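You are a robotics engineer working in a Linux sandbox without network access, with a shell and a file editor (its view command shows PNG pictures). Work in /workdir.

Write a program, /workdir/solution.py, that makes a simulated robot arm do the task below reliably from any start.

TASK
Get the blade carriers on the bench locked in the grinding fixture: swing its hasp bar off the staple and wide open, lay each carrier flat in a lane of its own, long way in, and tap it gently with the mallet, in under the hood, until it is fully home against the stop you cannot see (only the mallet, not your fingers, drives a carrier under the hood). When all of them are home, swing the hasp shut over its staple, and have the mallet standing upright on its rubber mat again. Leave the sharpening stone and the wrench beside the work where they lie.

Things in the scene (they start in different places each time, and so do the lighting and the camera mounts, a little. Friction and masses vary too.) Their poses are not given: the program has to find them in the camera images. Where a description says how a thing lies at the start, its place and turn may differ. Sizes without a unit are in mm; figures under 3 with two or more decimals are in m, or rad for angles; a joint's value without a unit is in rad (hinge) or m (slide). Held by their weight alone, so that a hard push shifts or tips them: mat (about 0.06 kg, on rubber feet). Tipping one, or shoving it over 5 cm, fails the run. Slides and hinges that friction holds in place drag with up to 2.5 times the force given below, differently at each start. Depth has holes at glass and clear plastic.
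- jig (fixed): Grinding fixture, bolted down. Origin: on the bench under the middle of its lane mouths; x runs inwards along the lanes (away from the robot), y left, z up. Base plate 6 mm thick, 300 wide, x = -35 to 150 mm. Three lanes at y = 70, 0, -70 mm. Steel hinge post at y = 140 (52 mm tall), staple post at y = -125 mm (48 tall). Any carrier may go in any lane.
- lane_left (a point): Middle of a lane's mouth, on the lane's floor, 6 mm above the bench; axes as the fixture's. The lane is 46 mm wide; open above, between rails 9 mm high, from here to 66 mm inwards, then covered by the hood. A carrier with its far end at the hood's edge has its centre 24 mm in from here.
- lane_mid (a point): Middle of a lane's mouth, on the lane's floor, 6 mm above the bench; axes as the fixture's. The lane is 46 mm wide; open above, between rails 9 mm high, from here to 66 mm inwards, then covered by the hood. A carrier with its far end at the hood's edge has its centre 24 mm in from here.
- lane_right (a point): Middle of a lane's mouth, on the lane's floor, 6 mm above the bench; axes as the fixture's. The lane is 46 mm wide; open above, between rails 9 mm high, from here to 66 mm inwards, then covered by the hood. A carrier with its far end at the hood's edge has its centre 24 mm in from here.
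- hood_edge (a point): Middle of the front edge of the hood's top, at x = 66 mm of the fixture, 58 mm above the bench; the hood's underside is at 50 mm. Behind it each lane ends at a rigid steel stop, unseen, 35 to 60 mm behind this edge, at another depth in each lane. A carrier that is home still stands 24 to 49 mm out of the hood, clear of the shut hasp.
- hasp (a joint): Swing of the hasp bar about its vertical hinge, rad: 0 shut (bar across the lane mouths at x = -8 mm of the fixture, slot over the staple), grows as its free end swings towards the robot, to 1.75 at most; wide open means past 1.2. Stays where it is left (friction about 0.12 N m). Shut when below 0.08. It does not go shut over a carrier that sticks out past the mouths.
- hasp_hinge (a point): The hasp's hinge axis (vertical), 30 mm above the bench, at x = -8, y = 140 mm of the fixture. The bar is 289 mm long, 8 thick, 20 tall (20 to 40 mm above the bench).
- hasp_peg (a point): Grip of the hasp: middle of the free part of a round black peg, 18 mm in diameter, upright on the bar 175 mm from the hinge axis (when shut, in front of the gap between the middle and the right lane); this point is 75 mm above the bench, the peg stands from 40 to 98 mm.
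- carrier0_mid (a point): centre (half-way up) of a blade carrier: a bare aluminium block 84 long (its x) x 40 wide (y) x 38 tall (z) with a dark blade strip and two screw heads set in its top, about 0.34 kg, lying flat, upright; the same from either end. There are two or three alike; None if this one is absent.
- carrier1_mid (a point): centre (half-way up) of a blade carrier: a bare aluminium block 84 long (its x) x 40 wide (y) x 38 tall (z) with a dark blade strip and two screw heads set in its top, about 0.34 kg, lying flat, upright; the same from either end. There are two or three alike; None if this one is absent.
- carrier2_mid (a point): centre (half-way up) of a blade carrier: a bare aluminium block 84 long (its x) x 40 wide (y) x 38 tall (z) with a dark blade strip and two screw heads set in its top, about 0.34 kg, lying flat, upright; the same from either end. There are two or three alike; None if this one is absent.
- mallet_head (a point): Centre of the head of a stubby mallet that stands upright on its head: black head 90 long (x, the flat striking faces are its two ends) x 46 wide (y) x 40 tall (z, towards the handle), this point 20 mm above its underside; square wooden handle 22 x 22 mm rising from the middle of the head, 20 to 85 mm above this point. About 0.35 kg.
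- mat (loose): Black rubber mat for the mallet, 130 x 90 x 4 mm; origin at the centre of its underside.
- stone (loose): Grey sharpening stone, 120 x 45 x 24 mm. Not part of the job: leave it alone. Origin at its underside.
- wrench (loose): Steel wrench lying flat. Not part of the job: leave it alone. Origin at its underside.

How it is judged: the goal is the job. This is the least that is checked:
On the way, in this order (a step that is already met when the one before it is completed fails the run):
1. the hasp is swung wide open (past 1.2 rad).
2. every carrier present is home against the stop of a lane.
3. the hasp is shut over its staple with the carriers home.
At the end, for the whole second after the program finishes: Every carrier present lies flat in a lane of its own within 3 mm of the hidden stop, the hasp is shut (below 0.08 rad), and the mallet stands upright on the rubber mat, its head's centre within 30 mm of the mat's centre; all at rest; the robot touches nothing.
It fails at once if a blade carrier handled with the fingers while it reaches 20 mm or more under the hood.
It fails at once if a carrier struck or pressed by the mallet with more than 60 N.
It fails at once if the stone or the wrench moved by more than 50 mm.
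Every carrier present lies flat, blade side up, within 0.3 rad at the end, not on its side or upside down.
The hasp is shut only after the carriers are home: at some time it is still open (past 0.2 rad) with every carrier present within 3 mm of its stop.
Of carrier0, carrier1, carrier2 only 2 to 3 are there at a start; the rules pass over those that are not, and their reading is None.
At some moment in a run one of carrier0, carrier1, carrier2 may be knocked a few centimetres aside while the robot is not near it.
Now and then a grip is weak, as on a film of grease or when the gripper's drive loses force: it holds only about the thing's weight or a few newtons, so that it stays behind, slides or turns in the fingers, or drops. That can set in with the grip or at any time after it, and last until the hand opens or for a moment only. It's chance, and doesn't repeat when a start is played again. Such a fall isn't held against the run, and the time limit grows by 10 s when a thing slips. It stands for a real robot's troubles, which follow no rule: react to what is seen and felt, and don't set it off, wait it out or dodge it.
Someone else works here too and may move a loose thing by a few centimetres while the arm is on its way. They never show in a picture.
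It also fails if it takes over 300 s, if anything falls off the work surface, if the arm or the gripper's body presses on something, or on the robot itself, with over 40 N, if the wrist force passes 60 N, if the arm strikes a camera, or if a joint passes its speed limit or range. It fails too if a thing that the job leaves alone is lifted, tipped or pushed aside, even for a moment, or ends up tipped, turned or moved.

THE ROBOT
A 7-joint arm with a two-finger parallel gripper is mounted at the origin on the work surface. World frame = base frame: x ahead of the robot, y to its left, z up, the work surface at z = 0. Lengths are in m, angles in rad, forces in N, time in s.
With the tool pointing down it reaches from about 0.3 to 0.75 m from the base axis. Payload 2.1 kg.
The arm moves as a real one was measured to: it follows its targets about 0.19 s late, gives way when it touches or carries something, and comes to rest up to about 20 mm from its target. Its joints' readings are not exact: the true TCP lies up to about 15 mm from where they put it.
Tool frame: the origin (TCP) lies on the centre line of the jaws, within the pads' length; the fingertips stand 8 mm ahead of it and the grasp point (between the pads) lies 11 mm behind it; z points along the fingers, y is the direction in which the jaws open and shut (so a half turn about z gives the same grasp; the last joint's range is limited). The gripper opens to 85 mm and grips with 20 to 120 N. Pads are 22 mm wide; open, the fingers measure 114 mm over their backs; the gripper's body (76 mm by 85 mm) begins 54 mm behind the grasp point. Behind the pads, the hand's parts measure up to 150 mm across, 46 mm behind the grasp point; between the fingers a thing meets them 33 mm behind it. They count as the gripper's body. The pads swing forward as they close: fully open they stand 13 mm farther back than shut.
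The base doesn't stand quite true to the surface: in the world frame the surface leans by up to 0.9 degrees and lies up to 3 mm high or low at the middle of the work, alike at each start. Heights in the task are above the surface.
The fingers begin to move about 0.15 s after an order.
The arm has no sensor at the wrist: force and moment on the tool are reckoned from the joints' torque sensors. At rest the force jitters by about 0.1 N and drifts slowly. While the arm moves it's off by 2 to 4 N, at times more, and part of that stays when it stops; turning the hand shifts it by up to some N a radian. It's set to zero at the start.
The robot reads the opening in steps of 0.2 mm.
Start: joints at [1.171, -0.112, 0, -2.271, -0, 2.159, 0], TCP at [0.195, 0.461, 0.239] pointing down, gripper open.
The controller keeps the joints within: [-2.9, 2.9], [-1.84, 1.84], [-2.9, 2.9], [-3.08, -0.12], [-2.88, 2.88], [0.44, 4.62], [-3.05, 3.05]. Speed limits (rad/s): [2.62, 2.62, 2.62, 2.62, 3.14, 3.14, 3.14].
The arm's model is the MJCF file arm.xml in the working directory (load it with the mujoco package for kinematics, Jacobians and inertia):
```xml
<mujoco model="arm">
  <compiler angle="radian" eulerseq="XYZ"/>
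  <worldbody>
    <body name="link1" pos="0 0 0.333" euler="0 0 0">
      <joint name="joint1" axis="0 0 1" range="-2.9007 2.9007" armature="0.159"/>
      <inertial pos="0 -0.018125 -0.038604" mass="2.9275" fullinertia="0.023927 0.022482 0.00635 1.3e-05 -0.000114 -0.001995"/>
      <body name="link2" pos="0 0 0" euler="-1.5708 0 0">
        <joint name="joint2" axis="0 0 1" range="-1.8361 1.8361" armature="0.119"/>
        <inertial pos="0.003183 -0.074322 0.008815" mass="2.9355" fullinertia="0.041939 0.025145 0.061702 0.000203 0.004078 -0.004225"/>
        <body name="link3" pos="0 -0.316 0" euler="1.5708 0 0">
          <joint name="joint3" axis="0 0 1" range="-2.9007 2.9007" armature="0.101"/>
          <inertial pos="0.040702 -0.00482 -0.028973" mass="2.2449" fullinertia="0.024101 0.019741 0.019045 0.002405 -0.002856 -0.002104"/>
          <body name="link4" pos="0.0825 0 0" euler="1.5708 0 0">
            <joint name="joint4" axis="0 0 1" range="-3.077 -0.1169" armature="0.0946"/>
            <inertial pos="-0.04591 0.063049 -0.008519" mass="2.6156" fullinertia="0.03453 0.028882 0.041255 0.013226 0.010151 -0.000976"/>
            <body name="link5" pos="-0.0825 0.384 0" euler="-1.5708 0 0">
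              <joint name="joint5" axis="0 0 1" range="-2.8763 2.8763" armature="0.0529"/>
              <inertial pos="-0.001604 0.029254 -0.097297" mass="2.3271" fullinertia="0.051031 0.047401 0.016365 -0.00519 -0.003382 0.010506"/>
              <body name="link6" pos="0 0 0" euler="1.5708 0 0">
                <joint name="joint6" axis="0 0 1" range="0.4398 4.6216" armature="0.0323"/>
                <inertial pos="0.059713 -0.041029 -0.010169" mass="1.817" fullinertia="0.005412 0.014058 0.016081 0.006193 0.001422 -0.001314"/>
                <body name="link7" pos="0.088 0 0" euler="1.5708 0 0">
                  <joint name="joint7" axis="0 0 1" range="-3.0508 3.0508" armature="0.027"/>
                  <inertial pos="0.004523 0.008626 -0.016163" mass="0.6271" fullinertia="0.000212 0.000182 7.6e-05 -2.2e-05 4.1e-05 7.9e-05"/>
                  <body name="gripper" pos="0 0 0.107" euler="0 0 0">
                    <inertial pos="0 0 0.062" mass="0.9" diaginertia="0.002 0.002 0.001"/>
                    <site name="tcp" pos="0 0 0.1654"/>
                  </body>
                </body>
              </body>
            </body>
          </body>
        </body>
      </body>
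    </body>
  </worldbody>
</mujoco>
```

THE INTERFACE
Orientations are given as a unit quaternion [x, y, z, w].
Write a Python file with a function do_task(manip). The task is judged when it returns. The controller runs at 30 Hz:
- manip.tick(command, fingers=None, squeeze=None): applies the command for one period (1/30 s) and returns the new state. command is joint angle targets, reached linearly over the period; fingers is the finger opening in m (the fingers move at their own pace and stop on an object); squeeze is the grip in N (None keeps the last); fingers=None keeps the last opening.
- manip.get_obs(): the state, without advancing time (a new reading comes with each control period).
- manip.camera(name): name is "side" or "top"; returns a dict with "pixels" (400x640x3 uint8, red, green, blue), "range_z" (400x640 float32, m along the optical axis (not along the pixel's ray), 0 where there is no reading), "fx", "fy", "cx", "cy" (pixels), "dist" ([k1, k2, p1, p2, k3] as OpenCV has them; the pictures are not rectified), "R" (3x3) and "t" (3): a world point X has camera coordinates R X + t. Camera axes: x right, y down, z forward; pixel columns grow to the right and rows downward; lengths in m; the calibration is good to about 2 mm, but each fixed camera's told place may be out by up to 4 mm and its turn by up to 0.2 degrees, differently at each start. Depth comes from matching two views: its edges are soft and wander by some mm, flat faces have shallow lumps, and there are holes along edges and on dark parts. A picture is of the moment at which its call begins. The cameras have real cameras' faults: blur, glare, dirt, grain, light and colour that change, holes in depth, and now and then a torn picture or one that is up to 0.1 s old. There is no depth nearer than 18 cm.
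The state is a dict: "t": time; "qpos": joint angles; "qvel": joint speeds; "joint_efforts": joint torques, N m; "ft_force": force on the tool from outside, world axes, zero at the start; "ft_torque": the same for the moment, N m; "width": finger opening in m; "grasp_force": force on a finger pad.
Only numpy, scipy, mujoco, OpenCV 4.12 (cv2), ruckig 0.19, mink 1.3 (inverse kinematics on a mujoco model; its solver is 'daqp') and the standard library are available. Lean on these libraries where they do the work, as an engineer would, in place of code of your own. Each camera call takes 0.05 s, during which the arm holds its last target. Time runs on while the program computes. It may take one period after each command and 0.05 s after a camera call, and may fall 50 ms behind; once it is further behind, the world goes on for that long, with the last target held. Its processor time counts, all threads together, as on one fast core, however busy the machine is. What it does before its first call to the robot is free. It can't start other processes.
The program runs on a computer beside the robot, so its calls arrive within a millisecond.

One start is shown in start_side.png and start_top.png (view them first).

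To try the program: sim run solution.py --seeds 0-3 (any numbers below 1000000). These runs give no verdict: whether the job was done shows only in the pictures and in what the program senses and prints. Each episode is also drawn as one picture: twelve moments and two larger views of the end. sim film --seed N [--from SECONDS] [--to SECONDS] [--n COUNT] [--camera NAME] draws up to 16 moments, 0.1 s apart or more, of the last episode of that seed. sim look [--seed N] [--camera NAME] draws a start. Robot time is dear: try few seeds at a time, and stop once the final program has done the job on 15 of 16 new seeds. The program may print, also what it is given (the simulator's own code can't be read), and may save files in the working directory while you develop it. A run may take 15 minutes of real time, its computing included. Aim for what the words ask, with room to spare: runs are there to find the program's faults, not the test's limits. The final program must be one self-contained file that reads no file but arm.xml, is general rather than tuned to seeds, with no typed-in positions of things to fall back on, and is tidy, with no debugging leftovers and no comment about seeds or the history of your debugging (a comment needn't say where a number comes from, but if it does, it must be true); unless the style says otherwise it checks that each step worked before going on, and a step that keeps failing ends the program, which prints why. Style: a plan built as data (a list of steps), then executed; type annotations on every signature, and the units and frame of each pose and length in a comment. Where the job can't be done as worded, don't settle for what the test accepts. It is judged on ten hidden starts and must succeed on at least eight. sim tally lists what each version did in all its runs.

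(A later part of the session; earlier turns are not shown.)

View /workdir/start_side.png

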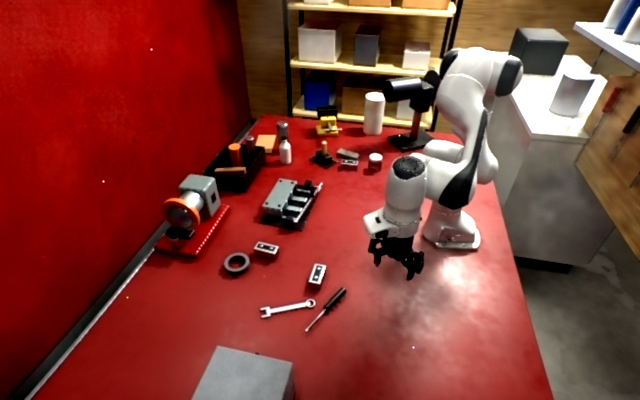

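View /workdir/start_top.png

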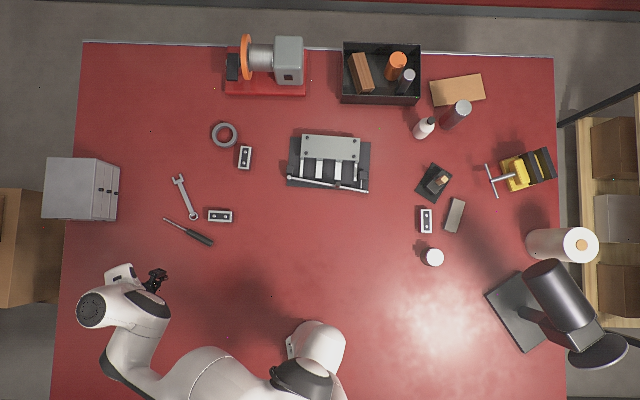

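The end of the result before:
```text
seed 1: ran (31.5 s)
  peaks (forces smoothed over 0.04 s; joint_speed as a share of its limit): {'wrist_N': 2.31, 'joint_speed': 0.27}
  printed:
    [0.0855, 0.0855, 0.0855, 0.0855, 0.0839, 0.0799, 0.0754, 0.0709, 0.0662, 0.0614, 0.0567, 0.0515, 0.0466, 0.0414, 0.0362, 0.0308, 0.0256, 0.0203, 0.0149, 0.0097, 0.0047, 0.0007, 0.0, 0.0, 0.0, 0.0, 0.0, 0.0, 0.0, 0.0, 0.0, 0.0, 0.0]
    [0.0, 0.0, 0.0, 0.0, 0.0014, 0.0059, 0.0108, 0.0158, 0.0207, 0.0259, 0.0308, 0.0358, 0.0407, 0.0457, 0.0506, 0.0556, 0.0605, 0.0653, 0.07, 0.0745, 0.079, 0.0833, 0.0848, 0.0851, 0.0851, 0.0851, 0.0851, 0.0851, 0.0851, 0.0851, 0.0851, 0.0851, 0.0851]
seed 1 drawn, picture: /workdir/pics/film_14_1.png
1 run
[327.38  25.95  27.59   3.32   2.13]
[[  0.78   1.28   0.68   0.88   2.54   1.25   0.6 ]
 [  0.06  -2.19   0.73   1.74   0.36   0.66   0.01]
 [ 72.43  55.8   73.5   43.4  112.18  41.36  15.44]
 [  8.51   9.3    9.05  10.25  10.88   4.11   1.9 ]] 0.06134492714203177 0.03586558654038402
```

```bash
cd /workdir; cat > dev/v4.py <<'E'
import pickle,numpy as np,cv2
M=[(118,147),(782,167),(1103,182),(315,452),(629,449),(1296,498),(116,817),(636,787),(1116,759),(124,1057),(794,1033),(1080,1047)]
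C=[(99,190),(574,195),(1295,220),(275,480),(596,513),(1058,464),(106,752),(801,771),(1258,787),(158,1098),(819,1100),(1273,1098)]
R=[]
for L in (M,C):
  o=[]
  for s,(u,v) in enumerate(L):
    d=pickle.load(open(f'data/s{s}.pkl','rb'));im=np.median([x['pixels'] for x in d['top'][:5]],0).astype(np.uint8)
    o.append(cv2.resize(cv2.getRectSubPix(im,(50,50),(u%480+90,v%300+30)),None,fx=6,fy=6,interpolation=2))
  R+=[np.hstack(o[:6]),np.hstack(o[6:])]
cv2.imwrite('pics/m.png',np.vstack(R)[...,::-1])
E
python dev/v4.py
```

View /workdir/pics/m.png

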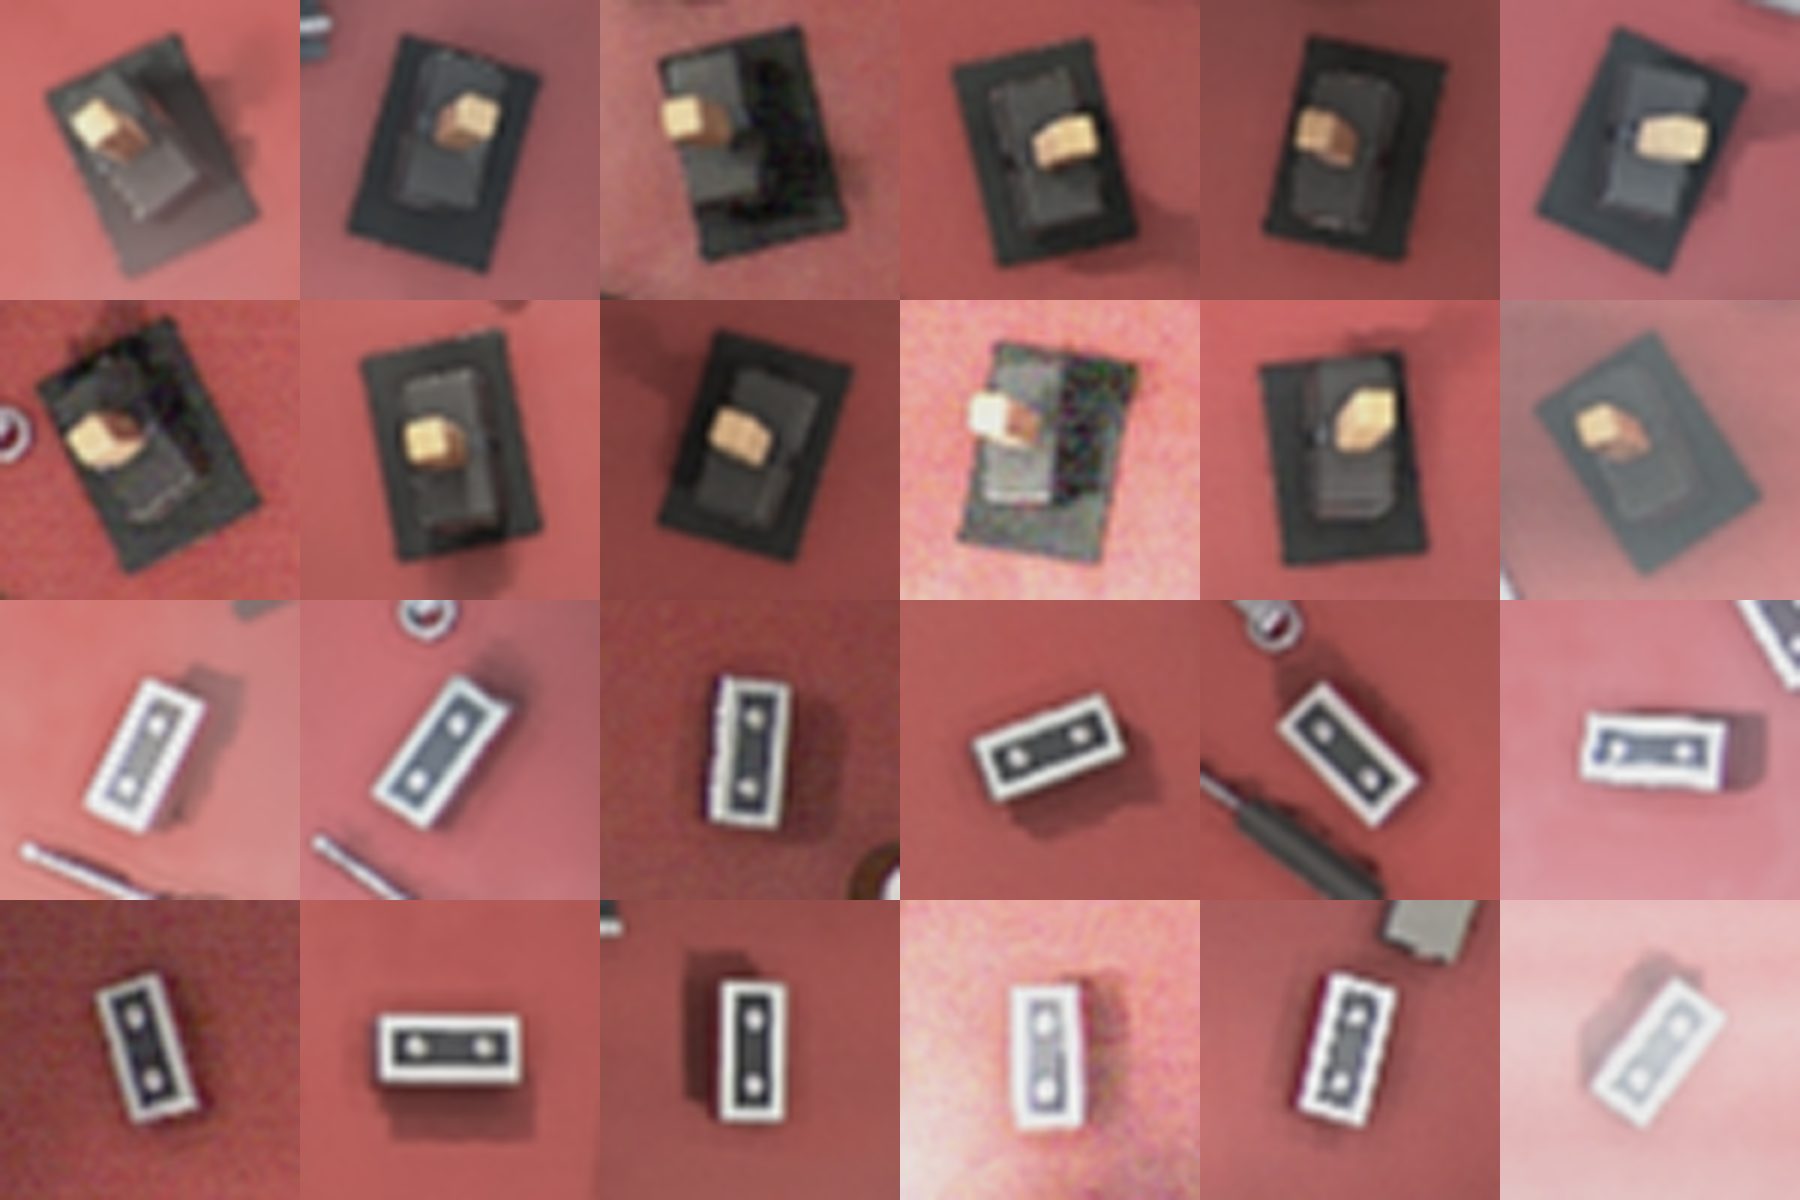

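```bash
cd /workdir; cat > dev/p1.py <<'E'
"""Lock the blade carriers in the grinding fixture.

Units are m, rad, N and s throughout. Frames:
  world    the robot's base frame.
  bench    the world frame tilted and shifted so that the bench top is z = 0, as the top
           camera sees it. Every pose and length is in this frame unless a comment says not.
  fixture  origin on the bench under the middle lane's mouth, x inwards, y left, z up.
A Pose is [x, y, z, yaw] (m, m, m, rad). A thing's pose is that of the middle of its underside.
The hand's pose is that of its shut fingertips, pointing down, the jaws moving along its y.
"""
from __future__ import annotations

from collections import deque
from dataclasses import dataclass
from functools import cached_property, partial
from typing import Any, Callable, NamedTuple

import cv2
import mink
import mujoco
import numpy as np
import ruckig
from scipy.optimize import least_squares
from scipy.spatial.transform import Rotation
from scipy.special import ndtr

Array = np.ndarray
Pose = np.ndarray

# The fixture (m, fixture frame).
LANES = (0.07, 0.0, -0.07)  # y of each lane
LANE_FLOOR, RAIL_TOP, LANE_PLAY = 0.006, 0.015, 0.003  # z, z, room on each side of a carrier
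HOOD_FRONT, HOOD_BACK, HOOD_HALF_WIDTH, HOOD_TOP = 0.066, 0.150, 0.105, 0.058  # x, x, y, z
HOME_RANGE = (0.017, 0.042)  # x between which a home carrier's near end lies
HINGE = (-0.008, 0.140)  # x, y
BAR_LENGTH, BAR_TOP, PEG_ARM, PEG_TOP = 0.289, 0.040, 0.175, 0.098
HASP_WIDE, HASP_OPEN, HASP_SHUT = 1.45, 1.30, 0.05  # rad: aimed at, least accepted, most accepted

# The loose things (m, each in its own frame): length, width, height.
CARRIER = (0.084, 0.040, 0.038)
HEAD = (0.090, 0.046, 0.040)
HANDLE = (0.022, 0.022, 0.105)  # its height counts from the head's underside
MAT = (0.130, 0.090, 0.004)

# Heights of the fingertips (m).
TRAVEL_Z = 0.17  # above the bench, empty-handed
PEG_GRIP_Z = 0.060  # above the bench
CARRIER_GRIP_Z = 0.015  # above the carrier's underside
MALLET_GRIP_Z = 0.062  # above the mallet's underside

DT = 1 / 30  # s, control period
FAST, BRISK, SLOW, CREEP = 0.40, 0.15, 0.06, 0.025  # m/s
TOUCH, BUMP, HOME_FORCE = 6.0, 14.0, 20.0  # N: a sought contact, an unsought one, a tap's limit
FULL_OPEN, FINGER_THICKNESS, PAD_WIDTH = 0.085, 0.0145, 0.022  # m


class StepFailed(Exception):
    """A step did not do what it should; the message says why."""


# ---------------------------------------------------------------------------------- geometry

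def turn(yaw: float) -> Array:
    """Rotation matrix of yaw (rad) about z."""
    c, s = np.cos(yaw), np.sin(yaw)
    return np.array([[c, -s, 0.0], [s, c, 0.0], [0.0, 0.0, 1.0]])


def placed(frame: Pose, points: Array) -> Array:
    """Points (m) given in frame, in the bench frame."""
    return np.asarray(points) @ turn(frame[3]).T + frame[:3]


def local(frame: Pose, points: Array) -> Array:
    """Points, or a pose's place (m, bench frame), as seen in frame."""
    return (points[..., :3] - frame[:3]) @ turn(frame[3])


def shifted(frame: Pose, x: float = 0.0, y: float = 0.0, z: float = 0.0, yaw: float = 0.0) -> Pose:
    """The pose that lies at x, y, z (m) and yaw (rad) in frame."""
    return np.r_[placed(frame, [x, y, z]), frame[3] + yaw]


def at_height(pose: Pose, z: float) -> Pose:
    """The same pose at z (m) above the bench."""
    return np.r_[pose[:2], z, pose[3]]


def fold(angle: float) -> float:
    """An angle (rad) brought within a quarter turn of zero by half turns."""
    return (angle + np.pi / 2) % np.pi - np.pi / 2


def apart(a: Array, b: Array) -> Array:
    """Level distance (m) between points or poses."""
    return np.linalg.norm(a[..., :2] - b[..., :2], axis=-1)


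def grid(x0: float, x1: float, y0: float, y1: float, z: float, step: float) -> Array:
    """A level sheet of points (m), indexed [x, y]."""
    x, y = np.meshgrid(np.arange(x0, x1 + 1e-6, step), np.arange(y0, y1 + 1e-6, step), indexing="ij")
    return np.dstack([x, y, np.full_like(x, z)])


def hasp_frame(fixture: Pose, angle: float) -> Pose:
    """Frame on the bench under the hinge, x along the bar when it is open by angle (rad)."""
    return shifted(fixture, *HINGE, yaw=-np.pi / 2 - angle)


# ----------------------------------------------------------------------------------- cameras

class Bench(NamedTuple):
    """The bench frame in the world frame: world = rotation @ bench + origin (m)."""
    rotation: Array
    origin: Array


class View:
    """The median of a few pictures of one camera, related to the bench frame."""

    def __init__(self, shots: list[dict[str, Any]], bench: Bench) -> None:
        shot = shots[0]
        self.shots = shots
        self.matrix = np.array([[shot["fx"], 0, shot["cx"]], [0, shot["fy"], shot["cy"]], [0, 0, 1]])
        self.dist = np.asarray(shot["dist"], float)
        self.rotation = np.asarray(shot["R"]) @ bench.rotation  # bench frame to camera frame
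        self.shift = np.asarray(shot["R"]) @ bench.origin + shot["t"]  # m, camera frame
        self.eye = -self.rotation.T @ self.shift  # m, bench frame
        self.colour = np.sort([s["pixels"] for s in shots], axis=0)[len(shots) // 2].astype(np.float32)
        self.grey = self.colour @ np.float32([0.2, 0.6, 0.2])

    @cached_property
    def points(self) -> Array:
        """The point (m, bench frame) seen in each pixel; NaN where there is no depth."""
        depths = np.array([s["range_z"] for s in self.shots])
        readings = (depths > 0).sum(axis=0, keepdims=True)
        depths = np.sort(np.where(depths > 0, depths, np.nan), axis=0)
        depth = np.take_along_axis(depths, readings // 2, axis=0)[0]
        pixels = np.dstack(np.indices(depth.shape)[::-1]).astype(np.float32)
        rays = cv2.undistortPoints(pixels.reshape(-1, 1, 2), self.matrix, self.dist).reshape(pixels.shape)
        return (np.dstack([rays * depth[..., None], depth]) - self.shift) @ self.rotation

    @cached_property
    def height(self) -> Array:
        """Height (m) above the bench in each pixel, with small holes filled from around them."""
        known = np.isfinite(self.points[..., 2]).astype(np.float32)
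        height = np.nan_to_num(self.points[..., 2]).astype(np.float32)
        around = cv2.GaussianBlur(height, (0, 0), 1.5) / (cv2.GaussianBlur(known, (0, 0), 1.5) + 1e-6)
        return np.where(known > 0, height, around)

    @cached_property
    def clutter(self) -> Array:
        """Points (m, bench frame) on things that stand on the bench, below the travelling hand."""
        tall = cv2.dilate((self.height > TRAVEL_Z - 0.02).astype(np.uint8), np.ones((9, 9)))
        return self.points[(self.points[..., 2] > 0.012) & (tall == 0)]

    def project(self, points: Array) -> Array:
        """Pixel column and row of points (m, bench frame)."""
        seen = points @ self.rotation.T + self.shift
        x, y = seen[..., 0] / seen[..., 2], seen[..., 1] / seen[..., 2]
        k1, k2, p1, p2, k3 = self.dist
        r2 = x * x + y * y
        gain = 1 + r2 * (k1 + r2 * (k2 + r2 * k3)) + 2 * (p1 * y + p2 * x)
        bent = np.stack([x * gain + p2 * r2, y * gain + p1 * r2], axis=-1)
        return bent * self.matrix.diagonal()[:2] + self.matrix[:2, 2]

    def sample(self, image: Array, points: Array) -> Array:
        """An image's values where points (m, bench frame) appear in it."""
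        pixels = self.project(points).astype(np.float32).reshape(len(points), -1, 2)
        return cv2.remap(image, pixels, None, cv2.INTER_LINEAR).reshape(points.shape[:-1])


# -------------------------------------------------------------------------------- perception

CELL = 0.003  # m, pitch of the maps that are searched
WORK_AREA = grid(0.15, 0.87, -0.66, 0.66, 0.0, CELL)  # m, bench frame: what the arm can reach
BLUR = 0.002  # m on the bench, softness of an edge in a picture


def box(points: Array, length: float, width: float, x: float = 0.0, y: float = 0.0,
        blur: float = BLUR) -> Array:
    """How far (0 to 1) each point is covered by a blurred rectangle centred on x, y (all m)."""
    return (ndtr((length / 2 - abs(points[..., 0] - x)) / blur)
            * ndtr((width / 2 - abs(points[..., 1] - y)) / blur))


def disc(points: Array, radius: float, x: float, y: float) -> Array:
    """How far (0 to 1) each point is covered by a blurred disc centred on x, y (all m)."""
    return ndtr((radius - apart(points, np.array([x, y]))) / BLUR)


def fit_pattern(view: View, image: Array, points: Array, shades: list[Array], guess: Pose,
                turning: bool = True) -> tuple[Pose, float]:
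    """Slide and turn a pattern (points in m in the thing's frame, shaded by any mix of shades)
    from guess until it best explains the image. Returns its pose and the correlation."""
    basis = np.linalg.qr(np.column_stack([s.ravel() - s.mean() for s in shades]))[0]

    def moved(step: Array) -> Pose:
        return guess + np.array([step[0], step[1], 0.0, 20 * step[2] * turning]) / 1000

    def misfit(step: Array) -> Array:
        values = view.sample(image, placed(moved(step), points)).ravel().astype(float)
        values -= values.mean()
        values /= np.linalg.norm(values) + 1e-9
        return values - basis @ (basis.T @ values)

    def slopes(step: Array) -> Array:
        return np.column_stack([misfit(step + d) - misfit(step - d) for d in np.eye(3) / 2])

    best = least_squares(misfit, np.zeros(3), slopes, x_scale=3.0, ftol=1e-4, max_nfev=25)
    return moved(best.x), float(np.sqrt(max(0.0, 1 - 2 * best.cost))) if best.cost > 0 else 0.0


def search(view: View, image: Array, z: float, size: tuple[float, float],
           pattern: Callable[[Array], Array], least: float) -> list[Pose]:
    """Rough poses, best first, at which a level pattern of size (length, width in m) at height
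    z (m) correlates with the image by more than least."""
    flat = view.sample(image, WORK_AREA + [0, 0, z])
    flat = (flat - flat.mean()) / flat.std()
    reach = CELL * np.ceil(np.hypot(*size) / 2 / CELL)
    window = grid(-reach, reach, -reach, reach, 0.0, CELL)
    yaws = np.arange(16) * np.pi / 16
    scores = []
    for yaw in yaws:
        points = window @ turn(yaw)
        weight = (box(points, *size) > 0.5).astype(np.float32)
        weight /= weight.sum()
        shade = pattern(points) - np.sum(weight * pattern(points))
        shade /= np.sqrt(np.sum(weight * shade ** 2))
        spread = cv2.filter2D(flat * flat, -1, weight) - cv2.filter2D(flat, -1, weight) ** 2
        scores.append(cv2.filter2D(flat, -1, (weight * shade).astype(np.float32))
                      / np.sqrt(np.maximum(spread, 0.01)))
    best = np.max(scores, axis=0)
    peaks = np.argwhere((best == cv2.dilate(best, np.ones((9, 9)))) & (best > least))
    peaks = sorted(map(tuple, peaks), key=best.__getitem__, reverse=True)
    return [np.r_[WORK_AREA[p], yaws[np.argmax([s[p] for s in scores])]] for p in peaks]


def find_bench(shots: list[dict[str, Any]]) -> Bench:
    """Fit the plane of the bench top to the depth pictures."""
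    points = View(shots, Bench(np.eye(3), np.zeros(3))).points.reshape(-1, 3)  # m, world frame
    points = points[(points[:, 0] > 0.2) & (np.hypot(*points[:, :2].T) < 0.85) & (abs(points[:, 2]) < 0.03)]
    terms = np.c_[points[:, :2], np.ones(len(points))]
    on_plane = np.ones(len(points), bool)
    for margin in (0.012, 0.008, 0.006, 0.006):  # m
        plane = np.linalg.lstsq(terms[on_plane], points[on_plane, 2], rcond=None)[0]
        on_plane = abs(terms @ plane - points[:, 2]) < margin
    return Bench(Rotation.from_rotvec([plane[1], -plane[0], 0]).as_matrix(), np.array([0, 0, plane[2]]))


def find_fixture(view: View) -> Pose:
    """The fixture's pose: roughly by the hood's outline in depth, then by its bolts and rails."""
    middle, size = (HOOD_FRONT + HOOD_BACK) / 2, (HOOD_BACK - HOOD_FRONT, 2 * HOOD_HALF_WIDTH)
    hood = grid(0.072, 0.158, -0.116, 0.116, HOOD_TOP, 0.002)  # m, fixture frame
    rails = grid(0.012, 0.052, -0.116, 0.116, RAIL_TOP, 0.002)
    bolts = sum(disc(hood, 0.006, x, y) for x in (0.080, 0.136) for y in (-0.085, 0.085))
    lanes = sum(box(rails, 1.0, CARRIER[1] + 2 * LANE_PLAY, y=y) for y in LANES)
    shades = [np.vstack([s, 0 * lanes]) for s in (box(hood, *size, middle), bolts, np.ones_like(bolts))]
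    shades.append(np.vstack([0 * bolts, box(rails, 1.0, size[1]) - lanes]))

    level = abs(view.sample(view.height, WORK_AREA + [0, 0, HOOD_TOP]) - HOOD_TOP) < 0.018
    count, labels = cv2.connectedComponents(
        cv2.morphologyEx(level.astype(np.uint8), cv2.MORPH_OPEN, np.ones((9, 9))))
    for label in range(1, count):
        patch = WORK_AREA[labels == label]
        spreads, axes = np.linalg.eigh(np.cov(patch[:, :2].T))
        if np.all(abs(np.sqrt(12 * spreads) - size) < 0.03):
            centre = np.r_[patch.mean(axis=0), fold(np.arctan2(axes[1, 0], axes[0, 0]))]
            pose, match = fit_pattern(view, view.grey, np.vstack([hood, rails]), shades,
                                      shifted(centre, x=-middle))
            if match > 0.7:
                return pose
    raise StepFailed("the fixture is not to be seen")


def find_hasp(view: View, fixture: Pose) -> float:
    """The hasp's angle (rad): roughly by the ridge and peg in depth, then by the bright bar."""
    angles = np.arange(-0.04, 1.80, 0.005)
    bar = grid(0.06, BAR_LENGTH - 0.01, 0.0, 0.0, BAR_TOP, 0.004)[:, 0]  # m, hasp frame
    frames = [hasp_frame(fixture, angle) for angle in angles]

    def seen(image: Array, points: Array) -> Array:
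        return view.sample(image, np.array([placed(frame, points) for frame in frames]))

    def ridge(image: Array, points: Array, flank: float) -> Array:
        beside = np.maximum(seen(image, points + [0, flank, 0]), seen(image, points - [0, flank, 0]))
        return np.mean(seen(image, points) - beside, axis=1)

    peg = np.array([[PEG_ARM, 0.0, PEG_TOP]])  # m, hasp frame
    height = np.minimum(view.height, PEG_TOP)
    relief = ridge(height, bar, 0.018) + 0.3 * ridge(height, peg, 0.025)
    if relief.max() < 0.012:
        raise StepFailed("the hasp is not to be seen")
    near = abs(angles - angles[relief.argmax()]) < 0.05
    return float(angles[near][ridge(view.grey, bar, 0.008)[near].argmax()])


def carrier_top(points: Array) -> Array:
    """Brightness (0 to 1) of a carrier's top at points (m, carrier frame)."""
    return 1 - box(points, 0.068, 0.024) + disc(points, 0.005, 0.02, 0.0) + disc(points, 0.005, -0.02, 0.0)


def top_height(view: View, pose: Pose, patch: Array) -> float:
    """Measured height (m above the bench) of a patch of points (m, in the frame of pose)."""
    return float(np.median(view.sample(view.height, placed(pose, patch))))


def find_seated(view: View, fixture: Pose) -> dict[int, float]:
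    """For each lane in which a carrier lies flat, the x of its near end (m, fixture frame)."""
    top = grid(-0.040, 0.040, -0.018, 0.018, CARRIER[2], 0.002)  # m, carrier frame
    seated = {}
    for lane, y in enumerate(LANES):
        trials = []
        for x in np.arange(-0.02, HOME_RANGE[1] + CARRIER[0] / 2 + 0.004, 0.002):
            pose = shifted(fixture, x, y, LANE_FLOOR)
            shown = top[top[:, 0, 0] + x < HOOD_FRONT - 0.002]
            values = view.sample(view.grey, placed(pose, shown))
            match = np.corrcoef(values.ravel(), carrier_top(shown).ravel())[0, 1]
            trials.append((np.nan_to_num(match) * len(shown) ** 0.25, pose, shown))
        _, pose, shown = max(trials, key=lambda trial: trial[0])
        pose, match = fit_pattern(view, view.grey, shown, [carrier_top(shown)], pose)
        place = local(fixture, pose)
        if (match > 0.65 and abs(place[1] - y) < LANE_PLAY + 0.002 and abs(pose[3] - fixture[3]) < 0.13
                and 0.028 < top_height(view, pose, shown[4:, 5:-5]) < 0.065):
            seated[lane] = float(place[0] - CARRIER[0] / 2)
    return seated


def find_carriers(view: View) -> list[Pose]:
    """The poses of all carriers that show their whole top."""
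    top = grid(-0.040, 0.040, -0.018, 0.018, CARRIER[2], 0.002)  # m, carrier frame
    found: list[Pose] = []
    for guess in search(view, view.grey, CARRIER[2], (0.082, 0.038), carrier_top, 0.45)[:12]:
        lift = top_height(view, guess, top[8:-8, 5:-5]) - CARRIER[2]
        if not -0.012 < lift < HOOD_TOP + 0.01:
            continue
        if lift > 0.008:  # it lies on something, and so nearer the camera
            sight = view.eye - placed(guess, [0, 0, CARRIER[2]])
            guess[:3] += sight * lift / sight[2]
        pose, match = fit_pattern(view, view.grey, top, [carrier_top(top)], guess)
        if match > 0.7 and all(apart(pose, other) > 0.035 for other in found):
            found.append(pose)
    return found


def find_mallet(view: View) -> Pose:
    """The upright mallet's pose: its head by its shape in depth, its place by the pale handle."""
    head = partial(box, length=HEAD[0], width=HEAD[1], blur=0.004)
    around = grid(-0.06, 0.06, -0.039, 0.039, HEAD[2], CELL)  # m, mallet frame
    ends = around[(box(around, 0.076, 0.026) > 0.5) & (abs(around[..., 0]) > 0.026)]
    window = grid(-0.05, 0.05, -0.05, 0.05, HANDLE[2], 0.002).reshape(-1, 3)
    relief = np.minimum(view.height, HEAD[2])
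    for guess in search(view, relief, HEAD[2], (0.12, 0.078), head, 0.4)[:25]:
        tip = view.sample(view.height, placed(guess, window)).max()
        if not HANDLE[2] - 0.03 < tip < HANDLE[2] + 0.04:
            continue
        pose, _ = fit_pattern(view, relief, around, [head(around)], guess)
        lift = min(top_height(view, pose, ends[side * ends[:, 0] > 0]) for side in (1, -1)) - HEAD[2]
        pose[2] = lift if lift > MAT[2] + 0.006 else MAT[2]
        sight = local(pose, view.eye) - [0, 0, HEAD[2]]
        foot = sight[:2] * (HANDLE[2] - HEAD[2]) / sight[2]  # m, where the handle's foot appears
        layers = np.array([box(window, *HANDLE[:2], *(s * foot)) for s in np.linspace(0, 1, 9)])
        outline = layers.max(axis=0)
        near = outline > 0.001
        shades = [layers[0][near], outline[near]]
        pose, match = fit_pattern(view, view.grey, window[near], shades, pose, turning=False)
        wood = np.median(view.sample(view.grey, placed(pose, window[layers[0] > 0.8])))
        black = np.median(view.sample(view.grey, placed(pose, ends)))
        if match > 0.7 and wood > black + 20 and -0.012 < lift < 0.03 and apart(pose, guess) < 0.02:
            return pose
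    raise StepFailed("no upright mallet is to be seen")


def find_mat(view: View, near: Pose) -> Pose:
    """The mat's pose: a black rectangle within 0.1 m of near, with or without the mallet on it."""
    colour = cv2.GaussianBlur(view.colour, (0, 0), 0.8)
    drab = -np.ptp(colour, axis=2) / (colour.max(axis=2) + 60)
    outline = partial(box, length=MAT[0], width=MAT[1], blur=0.004)
    around = grid(-0.078, 0.078, -0.057, 0.057, MAT[2], CELL)  # m, mat frame
    rim = around[box(around, 0.10, 0.06) < 0.5]
    for guess in search(view, drab, MAT[2], (0.16, 0.12), outline, 0.35):
        if apart(guess, near) < 0.1:
            pose, match = fit_pattern(view, drab, rim, [outline(rim)], guess)
            if match > 0.6:
                return pose
    raise StepFailed("the mat is not to be seen")


def has_moved(before: View, after: View, corners: Array) -> bool:
    """Whether the thing within corners (m, bench frame) shows at another place in the later view."""
    margin = 16  # pixels
    u, v, w, h = cv2.boundingRect(before.project(corners).astype(np.float32))
    centre = (u + (w - 1) / 2, v + (h - 1) / 2)
    match = cv2.matchTemplate(cv2.getRectSubPix(after.colour, (w + 2 * margin, h + 2 * margin), centre),
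                              cv2.getRectSubPix(before.colour, (w, h), centre), cv2.TM_CCOEFF_NORMED)
    return bool(match.max() > max(0.5, match[margin - 1:margin + 2, margin - 1:margin + 2].max() + 0.1))

E
cat > dev/tp.py <<'E'
import sys,pickle,time;sys.path.insert(0,'.')
import p1 as S,numpy as np,cv2
cv2.setNumThreads(1)
np.set_printoptions(suppress=True,precision=4,linewidth=170)
f0=S.fit_pattern;ms=[]
def f(*a,**k):
    r=f0(*a,**k);ms.append(round(r[1],2));return r
S.fit_pattern=f
def T(n,fn,*a):
    ms.clear();t=time.process_time()
    try:r=fn(*a)
    except S.StepFailed as e:r=None;print('FAIL',e)
    print('  ',n,r,ms,'%.2fs'%(time.process_time()-t));return r
for s in range(12):
    d=pickle.load(open(f'data/s{s}.pkl','rb'));b=S.find_bench(d['top'][:5]);t=time.process_time();v=S.View(d['top'][:5],b);v.height;print(s,time.process_time()-t)
    F=T('fix',S.find_fixture,v);print('    d',F-S.find_fixture(S.View(d['top'][5:],b)),'hasp',S.find_hasp(v,F));T('seat',S.find_seated,v,F);T('car',S.find_carriers,v);m=T('mal',S.find_mallet,v)
    if m is not None:T('mat',S.find_mat,v,m)
E
OPENBLAS_NUM_THREADS=1 python dev/tp.py
```

```text
0 0.07924990799999998
   fix [ 0.5415  0.0856  0.     -0.1764] [0.95] 0.05s
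    d [ 0.  0.  0. -0.] hasp 0.09999999999999992
   seat {} [0.54, 0.46, 0.2] 0.08s
   car [array([ 0.5234, -0.1988,  0.    ,  0.7952]), array([0.4226, 0.4613, 0.    , 2.731 ]), array([ 0.4706, -0.3187,  0.    , -0.076 ])] [0.92, 0.9, 0.9] 0.25s
   mal [0.5861 0.4078 0.004  0.6543] [0.94, 0.96] 0.28s
   mat [0.5849 0.4047 0.     0.4556] [0.97] 0.28s
1 0.06144816299999989
   fix [ 0.5932 -0.0596  0.      0.1628] [0.97] 0.03s
    d [-0.     -0.      0.      0.0004] hasp 0.034999999999999955
   seat {} [0.15, 0.51, 0.51] 0.08s
   car [array([0.5452, 0.2826, 0.    , 1.0219]), array([0.4106, 0.4605, 0.    , 2.5677]), array([ 0.3707, -0.2641,  0.    ,  0.704 ])] [0.95, 0.92, 0.9] 0.24s
   mal [ 0.5349 -0.2808  0.004   2.8619] [0.98, 0.95] 0.26s
   mat [ 0.526  -0.285   0.      2.8613] [0.99] 0.28s
2 0.07715219399999995
   fix [ 0.4943  0.0561  0.     -0.1514] [0.95] 0.03s
    d [ 0.      0.0001  0.     -0.0004] hasp 0.06999999999999995
   seat {} [0.59, 0.51, 0.44] 0.08s
   car [array([ 0.5271, -0.318 ,  0.    ,  0.166 ]), array([ 0.3183, -0.3534,  0.    ,  3.0221]), array([ 0.5901,  0.3926,  0.    , -0.0105])] [0.89, 0.9, 0.81] 0.24s
   mal [0.4654 0.3455 0.004  0.2329] [0.91, 0.94] 0.28s
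   mat [0.4586 0.3321 0.     0.2552] [0.94] 0.28s
3 0.07135253999999946
   fix [0.6014 0.0494 0.     0.0308] [0.94] 0.04s
    d [ 0.     -0.0001  0.     -0.0001] hasp 0.014999999999999972
   seat {} [0.42, 0.42, 0.22] 0.06s
   car [array([ 0.451 , -0.1809,  0.    ,  1.9404]), array([0.4667, 0.2726, 0.    , 3.005 ])] [0.93, 0.91] 0.23s
   mal [ 0.5537 -0.3256  0.004   0.1658] [0.92, 0.92] 0.27s
   mat [ 0.556  -0.3307  0.      0.2339] [0.98] 0.29s
4 0.06502727099999994
   fix [ 0.5312 -0.0257  0.     -0.1539] [0.95] 0.04s
    d [ 0.0001  0.      0.     -0.0002] hasp 0.06999999999999995
   seat {} [0.57, 0.11, 0.45] 0.07s
   car [array([0.3747, 0.3914, 0.    , 0.7625]), array([ 0.4687, -0.3446,  0.    ,  0.5492]), array([ 0.5992, -0.2846,  0.    ,  0.5413])] [0.93, 0.91, 0.89] 0.24s
   mal [0.6051 0.2747 0.004  2.9266] [0.93, 0.94] 0.27s
   mat [0.6125 0.2744 0.     2.9156] [0.96] 0.29s
5 0.06966877899999968
   fix [ 0.6267  0.1461  0.     -0.08  ] [0.97] 0.04s
    d [ 0.     -0.      0.      0.0001] hasp 0.009999999999999974
   seat {} [0.64, 0.63, 0.6] 0.07s
   car [array([0.6035, 0.3791, 0.    , 0.5534]), array([ 0.574 , -0.2886,  0.    ,  0.6678]), array([0.522 , 0.4575, 0.    , 1.5038])] [0.91, 0.92, 0.84] 0.24s
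   mal [ 0.3996 -0.4064  0.004   2.9165] [0.88, 0.94] 0.28s
   mat [ 0.3943 -0.4101  0.      2.69  ] [0.98] 0.31s
6 0.08653214699999978
   fix [ 0.5969 -0.0133  0.     -0.0438] [0.97] 0.07s
    d [ 0.0001 -0.      0.      0.    ] hasp 0.12499999999999992
   seat {} [0.38, 0.23, 0.41] 0.08s
   car [array([ 0.4981, -0.2853,  0.    ,  2.5383]), array([0.5773, 0.4252, 0.    , 0.3335])] [0.93, 0.93] 0.24s
   mal [0.3511 0.3863 0.004  0.7314] [0.95, 0.9] 0.28s
   mat [0.3494 0.3845 0.     0.5016] [0.97] 0.31s
7 0.06082686799999948
   fix [ 0.5949  0.0249  0.     -0.0953] [0.94] 0.04s
    d [0.     0.     0.     0.0001] hasp 0.03999999999999996
   seat {} [0.6, 0.58, 0.19] 0.07s
   car [array([0.5998, 0.2639, 0.    , 0.7438]), array([ 0.5146, -0.1889,  0.    ,  0.2431]), array([ 0.5148, -0.3204,  0.    ,  1.5887])] [0.91, 0.93, 0.93] 0.25s
   mal [0.4409 0.268  0.004  0.3162] [0.93, 0.96] 0.34s
   mat [0.4447 0.2758 0.     0.2445] [0.99] 0.29s
8 0.06695754000000065
   fix [ 0.5421 -0.028   0.      0.0968] [0.96] 0.04s
    d [ 0.0001 -0.      0.     -0.0005] hasp 0.10499999999999993
   seat {} [0.54, 0.5, 0.46] 0.09s
   car [array([ 0.4458, -0.2591,  0.    , -0.0072]), array([0.3707, 0.2862, 0.    , 2.0513])] [0.92, 0.93] 0.25s
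   mal [0.5392 0.2589 0.004  2.9134] [0.93, 0.95] 0.27s
   mat [0.544  0.2647 0.     2.8855] [0.99] 0.28s
9 0.07669253399999931
   fix [ 0.6535 -0.0606  0.      0.0972] [0.97] 0.03s
    d [-0.     -0.      0.      0.0002] hasp 0.08499999999999994
   seat {} [0.06, 0.47, 0.47] 0.07s
   car [array([ 0.4904, -0.2608,  0.    ,  0.1536]), array([0.4101, 0.2591, 0.    , 0.0713])] [0.87, 0.87] 0.24s
   mal [0.5706 0.4023 0.004  0.0023] [0.91, 0.87] 0.28s
   mat [0.5621 0.3997 0.     3.0079] [0.91] 0.29s
10 0.07878802199999946
   fix [ 0.5299 -0.0004  0.     -0.1249] [0.98] 0.03s
    d [-0.     -0.0001  0.      0.0006] hasp 0.06499999999999995
   seat {} [0.58, 0.1, 0.13] 0.06s
   car [array([0.3231, 0.3092, 0.    , 0.6354]), array([0.5912, 0.3812, 0.    , 1.6118]), array([ 0.3859, -0.369 ,  0.    ,  2.8402])] [0.91, 0.86, 0.91] 0.24s
   mal [ 0.6405 -0.2955  0.004   3.0019] [0.93, 0.95] 0.27s
   mat [ 0.6328 -0.2971  0.      0.072 ] [0.98] 0.28s
11 0.06322340499999868
   fix [ 0.543   0.1155  0.     -0.1722] [0.96] 0.04s
    d [ 0.0003  0.0001  0.     -0.0013] hasp 0.024999999999999974
   seat {} [0.59, 0.6, 0.56] 0.08s
   car [array([ 0.4969, -0.4763,  0.    ,  0.1363]), array([ 0.3768, -0.2994,  0.    ,  2.4748]), array([0.3821, 0.3798, 0.    , 0.297 ])] [0.88, 0.9, 0.92] 0.25s
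   mal [0.5722 0.4209 0.004  0.5401] [0.93, 0.95] 0.28s
   mat [0.5709 0.4241 0.     0.5922] [0.97] 0.29s
```

```bash
cd /workdir; cat > dev/p2.py <<'E'

# --------------------------------------------------------------------------------------- arm

# The arm as springs and dampers at the tool (world axes: N/m, N m/rad and those times s) and in
# the joints (N m/rad, N m s/rad) with dry friction (N m), rounded from a fit to its motion.
TOOL_STIFFNESS, TOOL_DAMPING = np.repeat([330.0, 26.0], 3), np.repeat([28.0, 3.3], 3)
JOINT_STIFFNESS = np.array([72.0, 56.0, 74.0, 43.0, 60.0, 41.0, 15.0])
JOINT_DAMPING = np.array([8.5, 9.3, 9.0, 10.0, 6.0, 4.1, 1.9])
JOINT_FRICTION = np.array([0.8, 1.3, 0.7, 0.9, 1.7, 1.2, 0.6])
GAIN, INTEGRAL_GAIN, FRICTION_SHARE = 1.0, 5.0, 0.8  # 1, 1/s, 1
TIP = 0.008  # m, shut fingertips ahead of the TCP
TURN_RADIUS = 0.25  # m of path that a radian of yaw counts for
DOWN = np.diag([1.0, -1.0, -1.0])


class Arm:
    """Moves the hand in the bench frame, making up for the arm's lag, sag and friction."""

    def __init__(self, manip: Any, bench: Bench) -> None:
        self.manip, self.bench = manip, bench
        self.state = manip.get_obs()
        model = mujoco.MjModel.from_xml_path("arm.xml")
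        self.measured, self.wanted, self.scratch = (
            mink.Configuration(model, self.state["qpos"]) for _ in range(3))
        self.reach_task = mink.FrameTask("tcp", "site", position_cost=1.0, orientation_cost=0.3)
        self.elbow_task = mink.PostureTask(model, cost=[0, 0, 0.05, 0, 0, 0, 0])
        self.elbow_task.set_target(np.zeros(7))
        self.limits = [mink.ConfigurationLimit(model, min_distance_from_limits=0.08)]
        self.offset = np.zeros(3)  # m (outwards, sideways, up): joint readings less the camera's view
        self.recent = deque([self.wanted.q] * 3, maxlen=3)  # rad, the last wanted joint angles
        self.command = self.wanted.q  # rad
        self.integral = np.zeros(7)  # rad
        self.forces = deque([self.state["ft_force"]], maxlen=3)  # N, world axes
        self.target = self.pose
        self.held_width: float | None = None  # m, of the thing that should be in the hand

    def offset_at(self, point: Array) -> Array:
        """The reading offset (m, bench axes) at a point; it turns with the arm about its base."""
        return turn(np.arctan2(point[1], point[0])) @ self.offset

    @property
    def pose(self) -> Pose:
        """Where the hand is."""
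        tool = self.measured.get_transform_frame_to_world("tcp", "site").as_matrix()
        tip = (tool[:3, 3] + TIP * tool[:3, 2] - self.bench.origin) @ self.bench.rotation
        return np.r_[tip - self.offset_at(tip), np.arctan2(tool[1, 0], tool[0, 0])]

    @property
    def force(self) -> Array:
        """Smoothed force on the hand (N, bench axes)."""
        return np.mean(self.forces, axis=0) @ self.bench.rotation

    @property
    def width(self) -> float:
        """The fingers' opening (m)."""
        return float(self.state["width"])

    def solve(self, configuration: mink.Configuration, pose: Pose, rounds: int) -> Array:
        """Bring a configuration to the hand pose; returns its joint angles (rad)."""
        rotation = self.bench.rotation @ turn(pose[3]) @ DOWN
        place = self.bench.rotation @ (pose[:3] + self.offset_at(pose) + [0, 0, TIP]) + self.bench.origin
        self.reach_task.set_target(mink.SE3.from_rotation_and_translation(mink.SO3.from_matrix(rotation), place))
        for _ in range(rounds):
            rates = mink.solve_ik(configuration, [self.reach_task, self.elbow_task], DT, "daqp",
                                  damping=1e-4, limits=self.limits)
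            configuration.integrate_inplace(rates, DT)
        return configuration.q

    def tick(self, pose: Pose) -> None:
        """Track a hand pose for one period."""
        self.target = pose
        q = self.solve(self.wanted, pose, 2)
        speed = (q - self.recent[-1]) / DT
        error = self.recent[0] - self.state["qpos"]
        self.recent.append(q)
        self.integral = np.clip(self.integral + INTEGRAL_GAIN * DT * np.clip(error, -0.01, 0.01), -0.2, 0.2)
        jacobian = self.wanted.get_frame_jacobian("tcp", "site")
        stiffness = jacobian.T * TOOL_STIFFNESS @ jacobian + np.diag(JOINT_STIFFNESS)
        damping = jacobian.T * TOOL_DAMPING @ jacobian + np.diag(JOINT_DAMPING)
        drag = damping @ speed + FRICTION_SHARE * JOINT_FRICTION * np.tanh((speed + 2 * error) / 0.01)
        command = q + np.linalg.solve(stiffness, drag) + GAIN * error + self.integral
        self.command = self.command + np.clip(command - self.command, -2.2 * DT, 2.2 * DT)
        self.send()

    def send(self, fingers: float | None = None, squeeze: float | None = None) -> None:
        """Apply the present joint command for one period, with an opening (m) and a grip (N)."""
        self.state = self.manip.tick(self.command, fingers, squeeze)
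        self.measured.update(self.state["qpos"])
        self.forces.append(self.state["ft_force"])

    def follow(self, path: Callable[[float], Pose], length: float, speed: float,
               stop: Callable[[], bool] | None = None) -> bool:
        """Run along path(0..1), length m long, at up to speed (m/s). True if stop() ended it."""
        timing, now, then = ruckig.Ruckig(1, DT), ruckig.InputParameter(1), ruckig.OutputParameter(1)
        now.current_position, now.target_position = [0.0], [max(length, 1e-5)]
        now.max_velocity, now.max_acceleration, now.max_jerk = [speed], [0.8], [4.0]
        result, lost = ruckig.Result.Working, False
        while result == ruckig.Result.Working:
            result = timing.update(now, then)
            then.pass_to_input(now)
            self.tick(path(then.new_position[0] / now.target_position[0]))
            lost = lost or (self.held_width is not None and self.width < self.held_width / 2)
            if lost:
                now.control_interface = ruckig.ControlInterface.Velocity  # brakes to rest
            elif stop is not None and stop():
                return True
        if lost:
            self.held_width = None
            raise StepFailed("it slipped out of the fingers")
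        return False

    def move(self, goal: Pose, speed: float, stop: Callable[[], bool] | None = None) -> bool:
        """Go straight to goal at up to speed (m/s). True if stop() ended the move."""
        start, change = self.target, goal - self.target
        length = float(np.linalg.norm(change * [1, 1, 1, TURN_RADIUS]))
        return self.follow(lambda s: start + s * change, length, speed, stop)

    def swing(self, goal: Pose, speed: float = FAST) -> None:
        """Go to goal on an arc round the base, at up to speed (m/s)."""
        start, end = (np.r_[np.hypot(*p[:2]), np.arctan2(p[1], p[0]), p[2:]] for p in (self.target, goal))

        def path(s: float) -> Pose:
            radius, bearing, z, yaw = start + s * (end - start)
            return np.array([radius * np.cos(bearing), radius * np.sin(bearing), z, yaw])

        scale = [1.4, max(start[0], end[0]), 1, TURN_RADIUS]
        self.follow(path, float(np.linalg.norm((end - start) * scale)), speed)

    def rise(self, z: float = TRAVEL_Z) -> None:
        """Go straight up to z (m), if the hand is below it."""
        if self.target[2] < z:
            self.move(at_height(self.target, z), FAST if self.held_width is None else BRISK)

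    def settle(self, within: float = 0.0007) -> None:
        """Wait, for a second at most, until the hand stays within some distance (m) of its target."""
        calm = 0
        for _ in range(30):
            self.tick(self.target)
            error = (self.pose - self.target) * [1, 1, 0.5, 0.1]
            calm = calm + 1 if np.linalg.norm(error) < within else 0
            if calm == 3:
                return

    def feel(self, goal: Pose, speed: float, limit: float) -> Pose | None:
        """Go straight towards goal until something resists with limit (N). Returns the hand's
        pose at that contact, after easing off, or None if the way was free."""
        way = (goal - self.target)[:3]
        way = way / max(np.linalg.norm(way), 1e-9)
        rest, integral = self.force, self.integral
        if not self.move(goal, speed, lambda: (rest - self.force) @ way > limit):
            return None
        contact = self.pose
        self.integral = integral
        self.restart(self.target + np.r_[way * ((contact - self.target)[:3] @ way), 0.0])
        return contact

    def restart(self, pose: Pose) -> None:
        """Make pose the target without treating the jump to it as motion."""
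        self.recent.extend([self.solve(self.wanted, pose, 3)] * 3)
        self.tick(pose)

    def fingers(self, opening: float, squeeze: float | None = None) -> None:
        """Move the fingers to an opening (m) with a grip (N) and wait until they stop. Meanwhile
        the arm is left to give way."""
        self.held_width = None
        widths: deque[float] = deque(maxlen=5)
        for count in range(60):
            self.send(opening, squeeze)
            widths.append(self.width)
            if count > 9 and np.ptp(widths) < 0.0005:
                return

    def grip(self, width: float, squeeze: float) -> None:
        """Close with a grip (N) on a thing of some width (m), and check that it is there."""
        opening = self.width
        self.fingers(0.0, squeeze)
        found = self.width
        if abs(found - width) > 0.005:
            self.fingers(opening)
            raise StepFailed(f"the fingers closed to {found * 1000:.0f} mm, not {width * 1000:.0f} mm")
        self.held_width = width
        self.restart(np.r_[self.pose[:2], self.target[2:]])

    @cached_property
    def stands(self) -> tuple[Array, Array, Array]:
        """Hand poses to wait in; for each the centres (m) of spheres round the arm; their radii (m)."""
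        poses, centres = [], []
        for radius in np.arange(0.32, 0.58, 0.02):
            self.solve(self.scratch, np.array([radius, 0.0, TRAVEL_Z, 0.0]), 12)
            shoulder, elbow, wrist, head, flange = (self.scratch.data.body(name).xpos for name in
                                                    ("link2", "link4", "link5", "link7", "gripper"))
            spheres = np.vstack([np.linspace(shoulder, elbow, 4), np.linspace(elbow, wrist + [0, 0.04, 0], 6),
                                 head + [0, 0, 0.06], head, flange + [0, 0, 0.03], flange - [0, 0, 0.10]])
            for bearing in np.arange(-1.0, 1.01, 0.05):
                pose = np.r_[turn(bearing) @ [radius, 0.0, TRAVEL_Z], 0.0]
                if abs(pose[1]) < 0.42:
                    poses.append(pose)
                    centres.append(spheres @ turn(bearing).T)
        return np.array(poses), np.array(centres), np.array([0.10] * 10 + [0.06, 0.06, 0.09, 0.08])

    def stand_clear(self, points: Array, eyes: list[Array], towards: Pose) -> None:
        """Go, as near towards as may be, to where the arm hides none of the points from the eyes (m)."""
        poses, centres, radii = self.stands
        room = np.full(len(poses), 0.01)  # m, from the arm to the nearest line of sight
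        for eye in eyes:
            for point in points:
                sight = (eye - point) / np.linalg.norm(eye - point)
                gaps = np.linalg.norm(np.cross(centres - point, sight), axis=-1) - radii
                room = np.minimum(room, gaps.min(axis=1))
        best = poses[np.argmin(apart(poses, towards) - 30 * room)]
        self.rise()
        self.swing(np.r_[best[:3], towards[3]])
        self.settle(0.003)

E
cat > dev/loc.py <<'E'
import numpy as np,mujoco,sys,types,time
from plot import plot
S=types.ModuleType('S');sys.modules['S']=S;exec(open('dev/p1.py').read()+open('dev/p2.py').read(),S.__dict__)
class M:
    def __init__(s,sc,dl):
        s.m=mujoco.MjModel.from_xml_path('arm.xml');s.m.opt.gravity[:]=0;s.m.opt.timestep=1/900;s.m.opt.noslip_iterations=3;s.m.dof_frictionloss[:]=S.JOINT_FRICTION*sc*[1.1,.8,1,1.2,.9,.85,1]
        s.d=mujoco.MjData(s.m);s.d.qpos[:]=[1.171,-.112,0,-2.271,0,2.159,0];mujoco.mj_forward(s.m,s.d);s.c=[s.d.qpos.copy()]*100;s.sc=sc;s.dl=int(dl*30);s.log=[]
    def get_obs(s):return dict(qpos=s.d.qpos.copy(),ft_force=np.zeros(3),width=.08,t=s.d.time)
    def tick(s,c,*a):
        c0=s.c[-1];J=np.zeros((6,7))
        for i in range(30):
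            s.c.append(c0+(c-c0)*(i+1)/30);e=s.c[-s.dl]-s.d.qpos;v=s.d.qvel;mujoco.mj_jacSite(s.m,s.d,J[:3],J[3:],0)
            s.d.qfrc_applied[:]=s.sc*(J.T@(S.TOOL_STIFFNESS*(J@e)-S.TOOL_DAMPING*(J@v))+S.JOINT_STIFFNESS*e-S.JOINT_DAMPING*v-np.array([0,-2.2,.7,1.7,.3,.66,0]));mujoco.mj_step(s.m,s.d)
        return s.get_obs()
for G,I,Fs in [(1,5,.8),(.6,4,.8),(1.5,7,.8),(1,5,.6),(1,3,.8),(1,8,.6)]:
  for sc,dl in((1,2.1),(.7,1.5)):
    S.GAIN,S.INTEGRAL_GAIN,S.FRICTION_SHARE=G,I,Fs
    m=M(sc,dl);a=S.Arm(m,S.Bench(np.eye(3),np.zeros(3)));L=[];t0=a.tick
    def tk(p):t0(p);L.append(np.r_[m.d.time,a.pose,p])
    a.tick=tk;ts=[]
    for g,v in [([.55,0,.17,0],0),([.55,0,.05,0],.06),([.58,0,.05,0],.025),([.575,0,.05,0],.06),([.575,.003,.05,0],.06),([.575,.003,.02,0],.025),([.575,.003,.17,0],.4),([.4,-.4,.17,1],0),([.72,0,.1,0],0)]:
        a.move(np.array(g),v) if v else a.swing(np.array(g));t=m.d.time;a.settle();ts.append(round(m.d.time-t,2))
    L=np.array(L);e=(L[2:,1:4]-L[:-2,5:8])*1e3;print(G,I,Fs,sc,ts,np.percentile(np.linalg.norm(e,axis=1),[50,90,100]).round(2))
    if (G,I,Fs,sc)==(1,5,.8,1):plot('pics/p.png',L[2:,0],[('e',e),('ref',L[2:,5:8])],H=300)
E
python dev/loc.py
```

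```text
1 5 0.8 1 [0.8, 0.43, 0.5, 0.73, 0.13, 0.87, 1.0, 0.77, 1.0] [ 2.36  5.71 14.91]
1 5 0.8 0.7 [0.53, 0.5, 0.63, 0.7, 0.83, 0.8, 1.0, 1.0, 1.0] [ 2.78  8.64 20.02]
0.6 4 0.8 1 [1.0, 0.63, 1.0, 1.0, 0.27, 0.17, 0.83, 0.63, 1.0] [ 1.89  6.3  16.48]
0.6 4 0.8 0.7 [1.0, 1.0, 0.1, 0.7, 1.0, 1.0, 1.0, 0.7, 1.0] [ 2.12  7.37 21.64]
1.5 7 0.8 1 [1.0, 1.0, 1.0, 1.0, 1.0, 1.0, 1.0, 1.0, 1.0] [103.66 173.63 229.87]
1.5 7 0.8 0.7 [1.0, 1.0, 1.0, 1.0, 1.0, 1.0, 1.0, 1.0, 1.0] [ 85.83 194.39 241.76]
1 5 0.6 1 [0.73, 0.53, 0.57, 0.73, 0.23, 0.87, 0.83, 1.0, 1.0] [ 2.32  5.9  14.05]
1 5 0.6 0.7 [0.67, 0.53, 0.93, 1.0, 0.47, 1.0, 1.0, 0.63, 1.0] [ 2.72  7.99 19.75]
1 3 0.8 1 [1.0, 0.6, 1.0, 1.0, 0.3, 0.1, 0.8, 0.57, 1.0] [ 1.5   4.86 13.1 ]
1 3 0.8 0.7 [1.0, 0.67, 0.1, 1.0, 1.0, 0.1, 1.0, 1.0, 1.0] [ 2.21  6.14 18.85]
1 8 0.6 1 [1.0, 1.0, 1.0, 1.0, 1.0, 1.0, 1.0, 1.0, 1.0] [15.23 26.07 31.91]
1 8 0.6 0.7 [1.0, 1.0, 1.0, 1.0, 1.0, 1.0, 1.0, 1.0, 1.0] [12.47 23.57 36.39]
```

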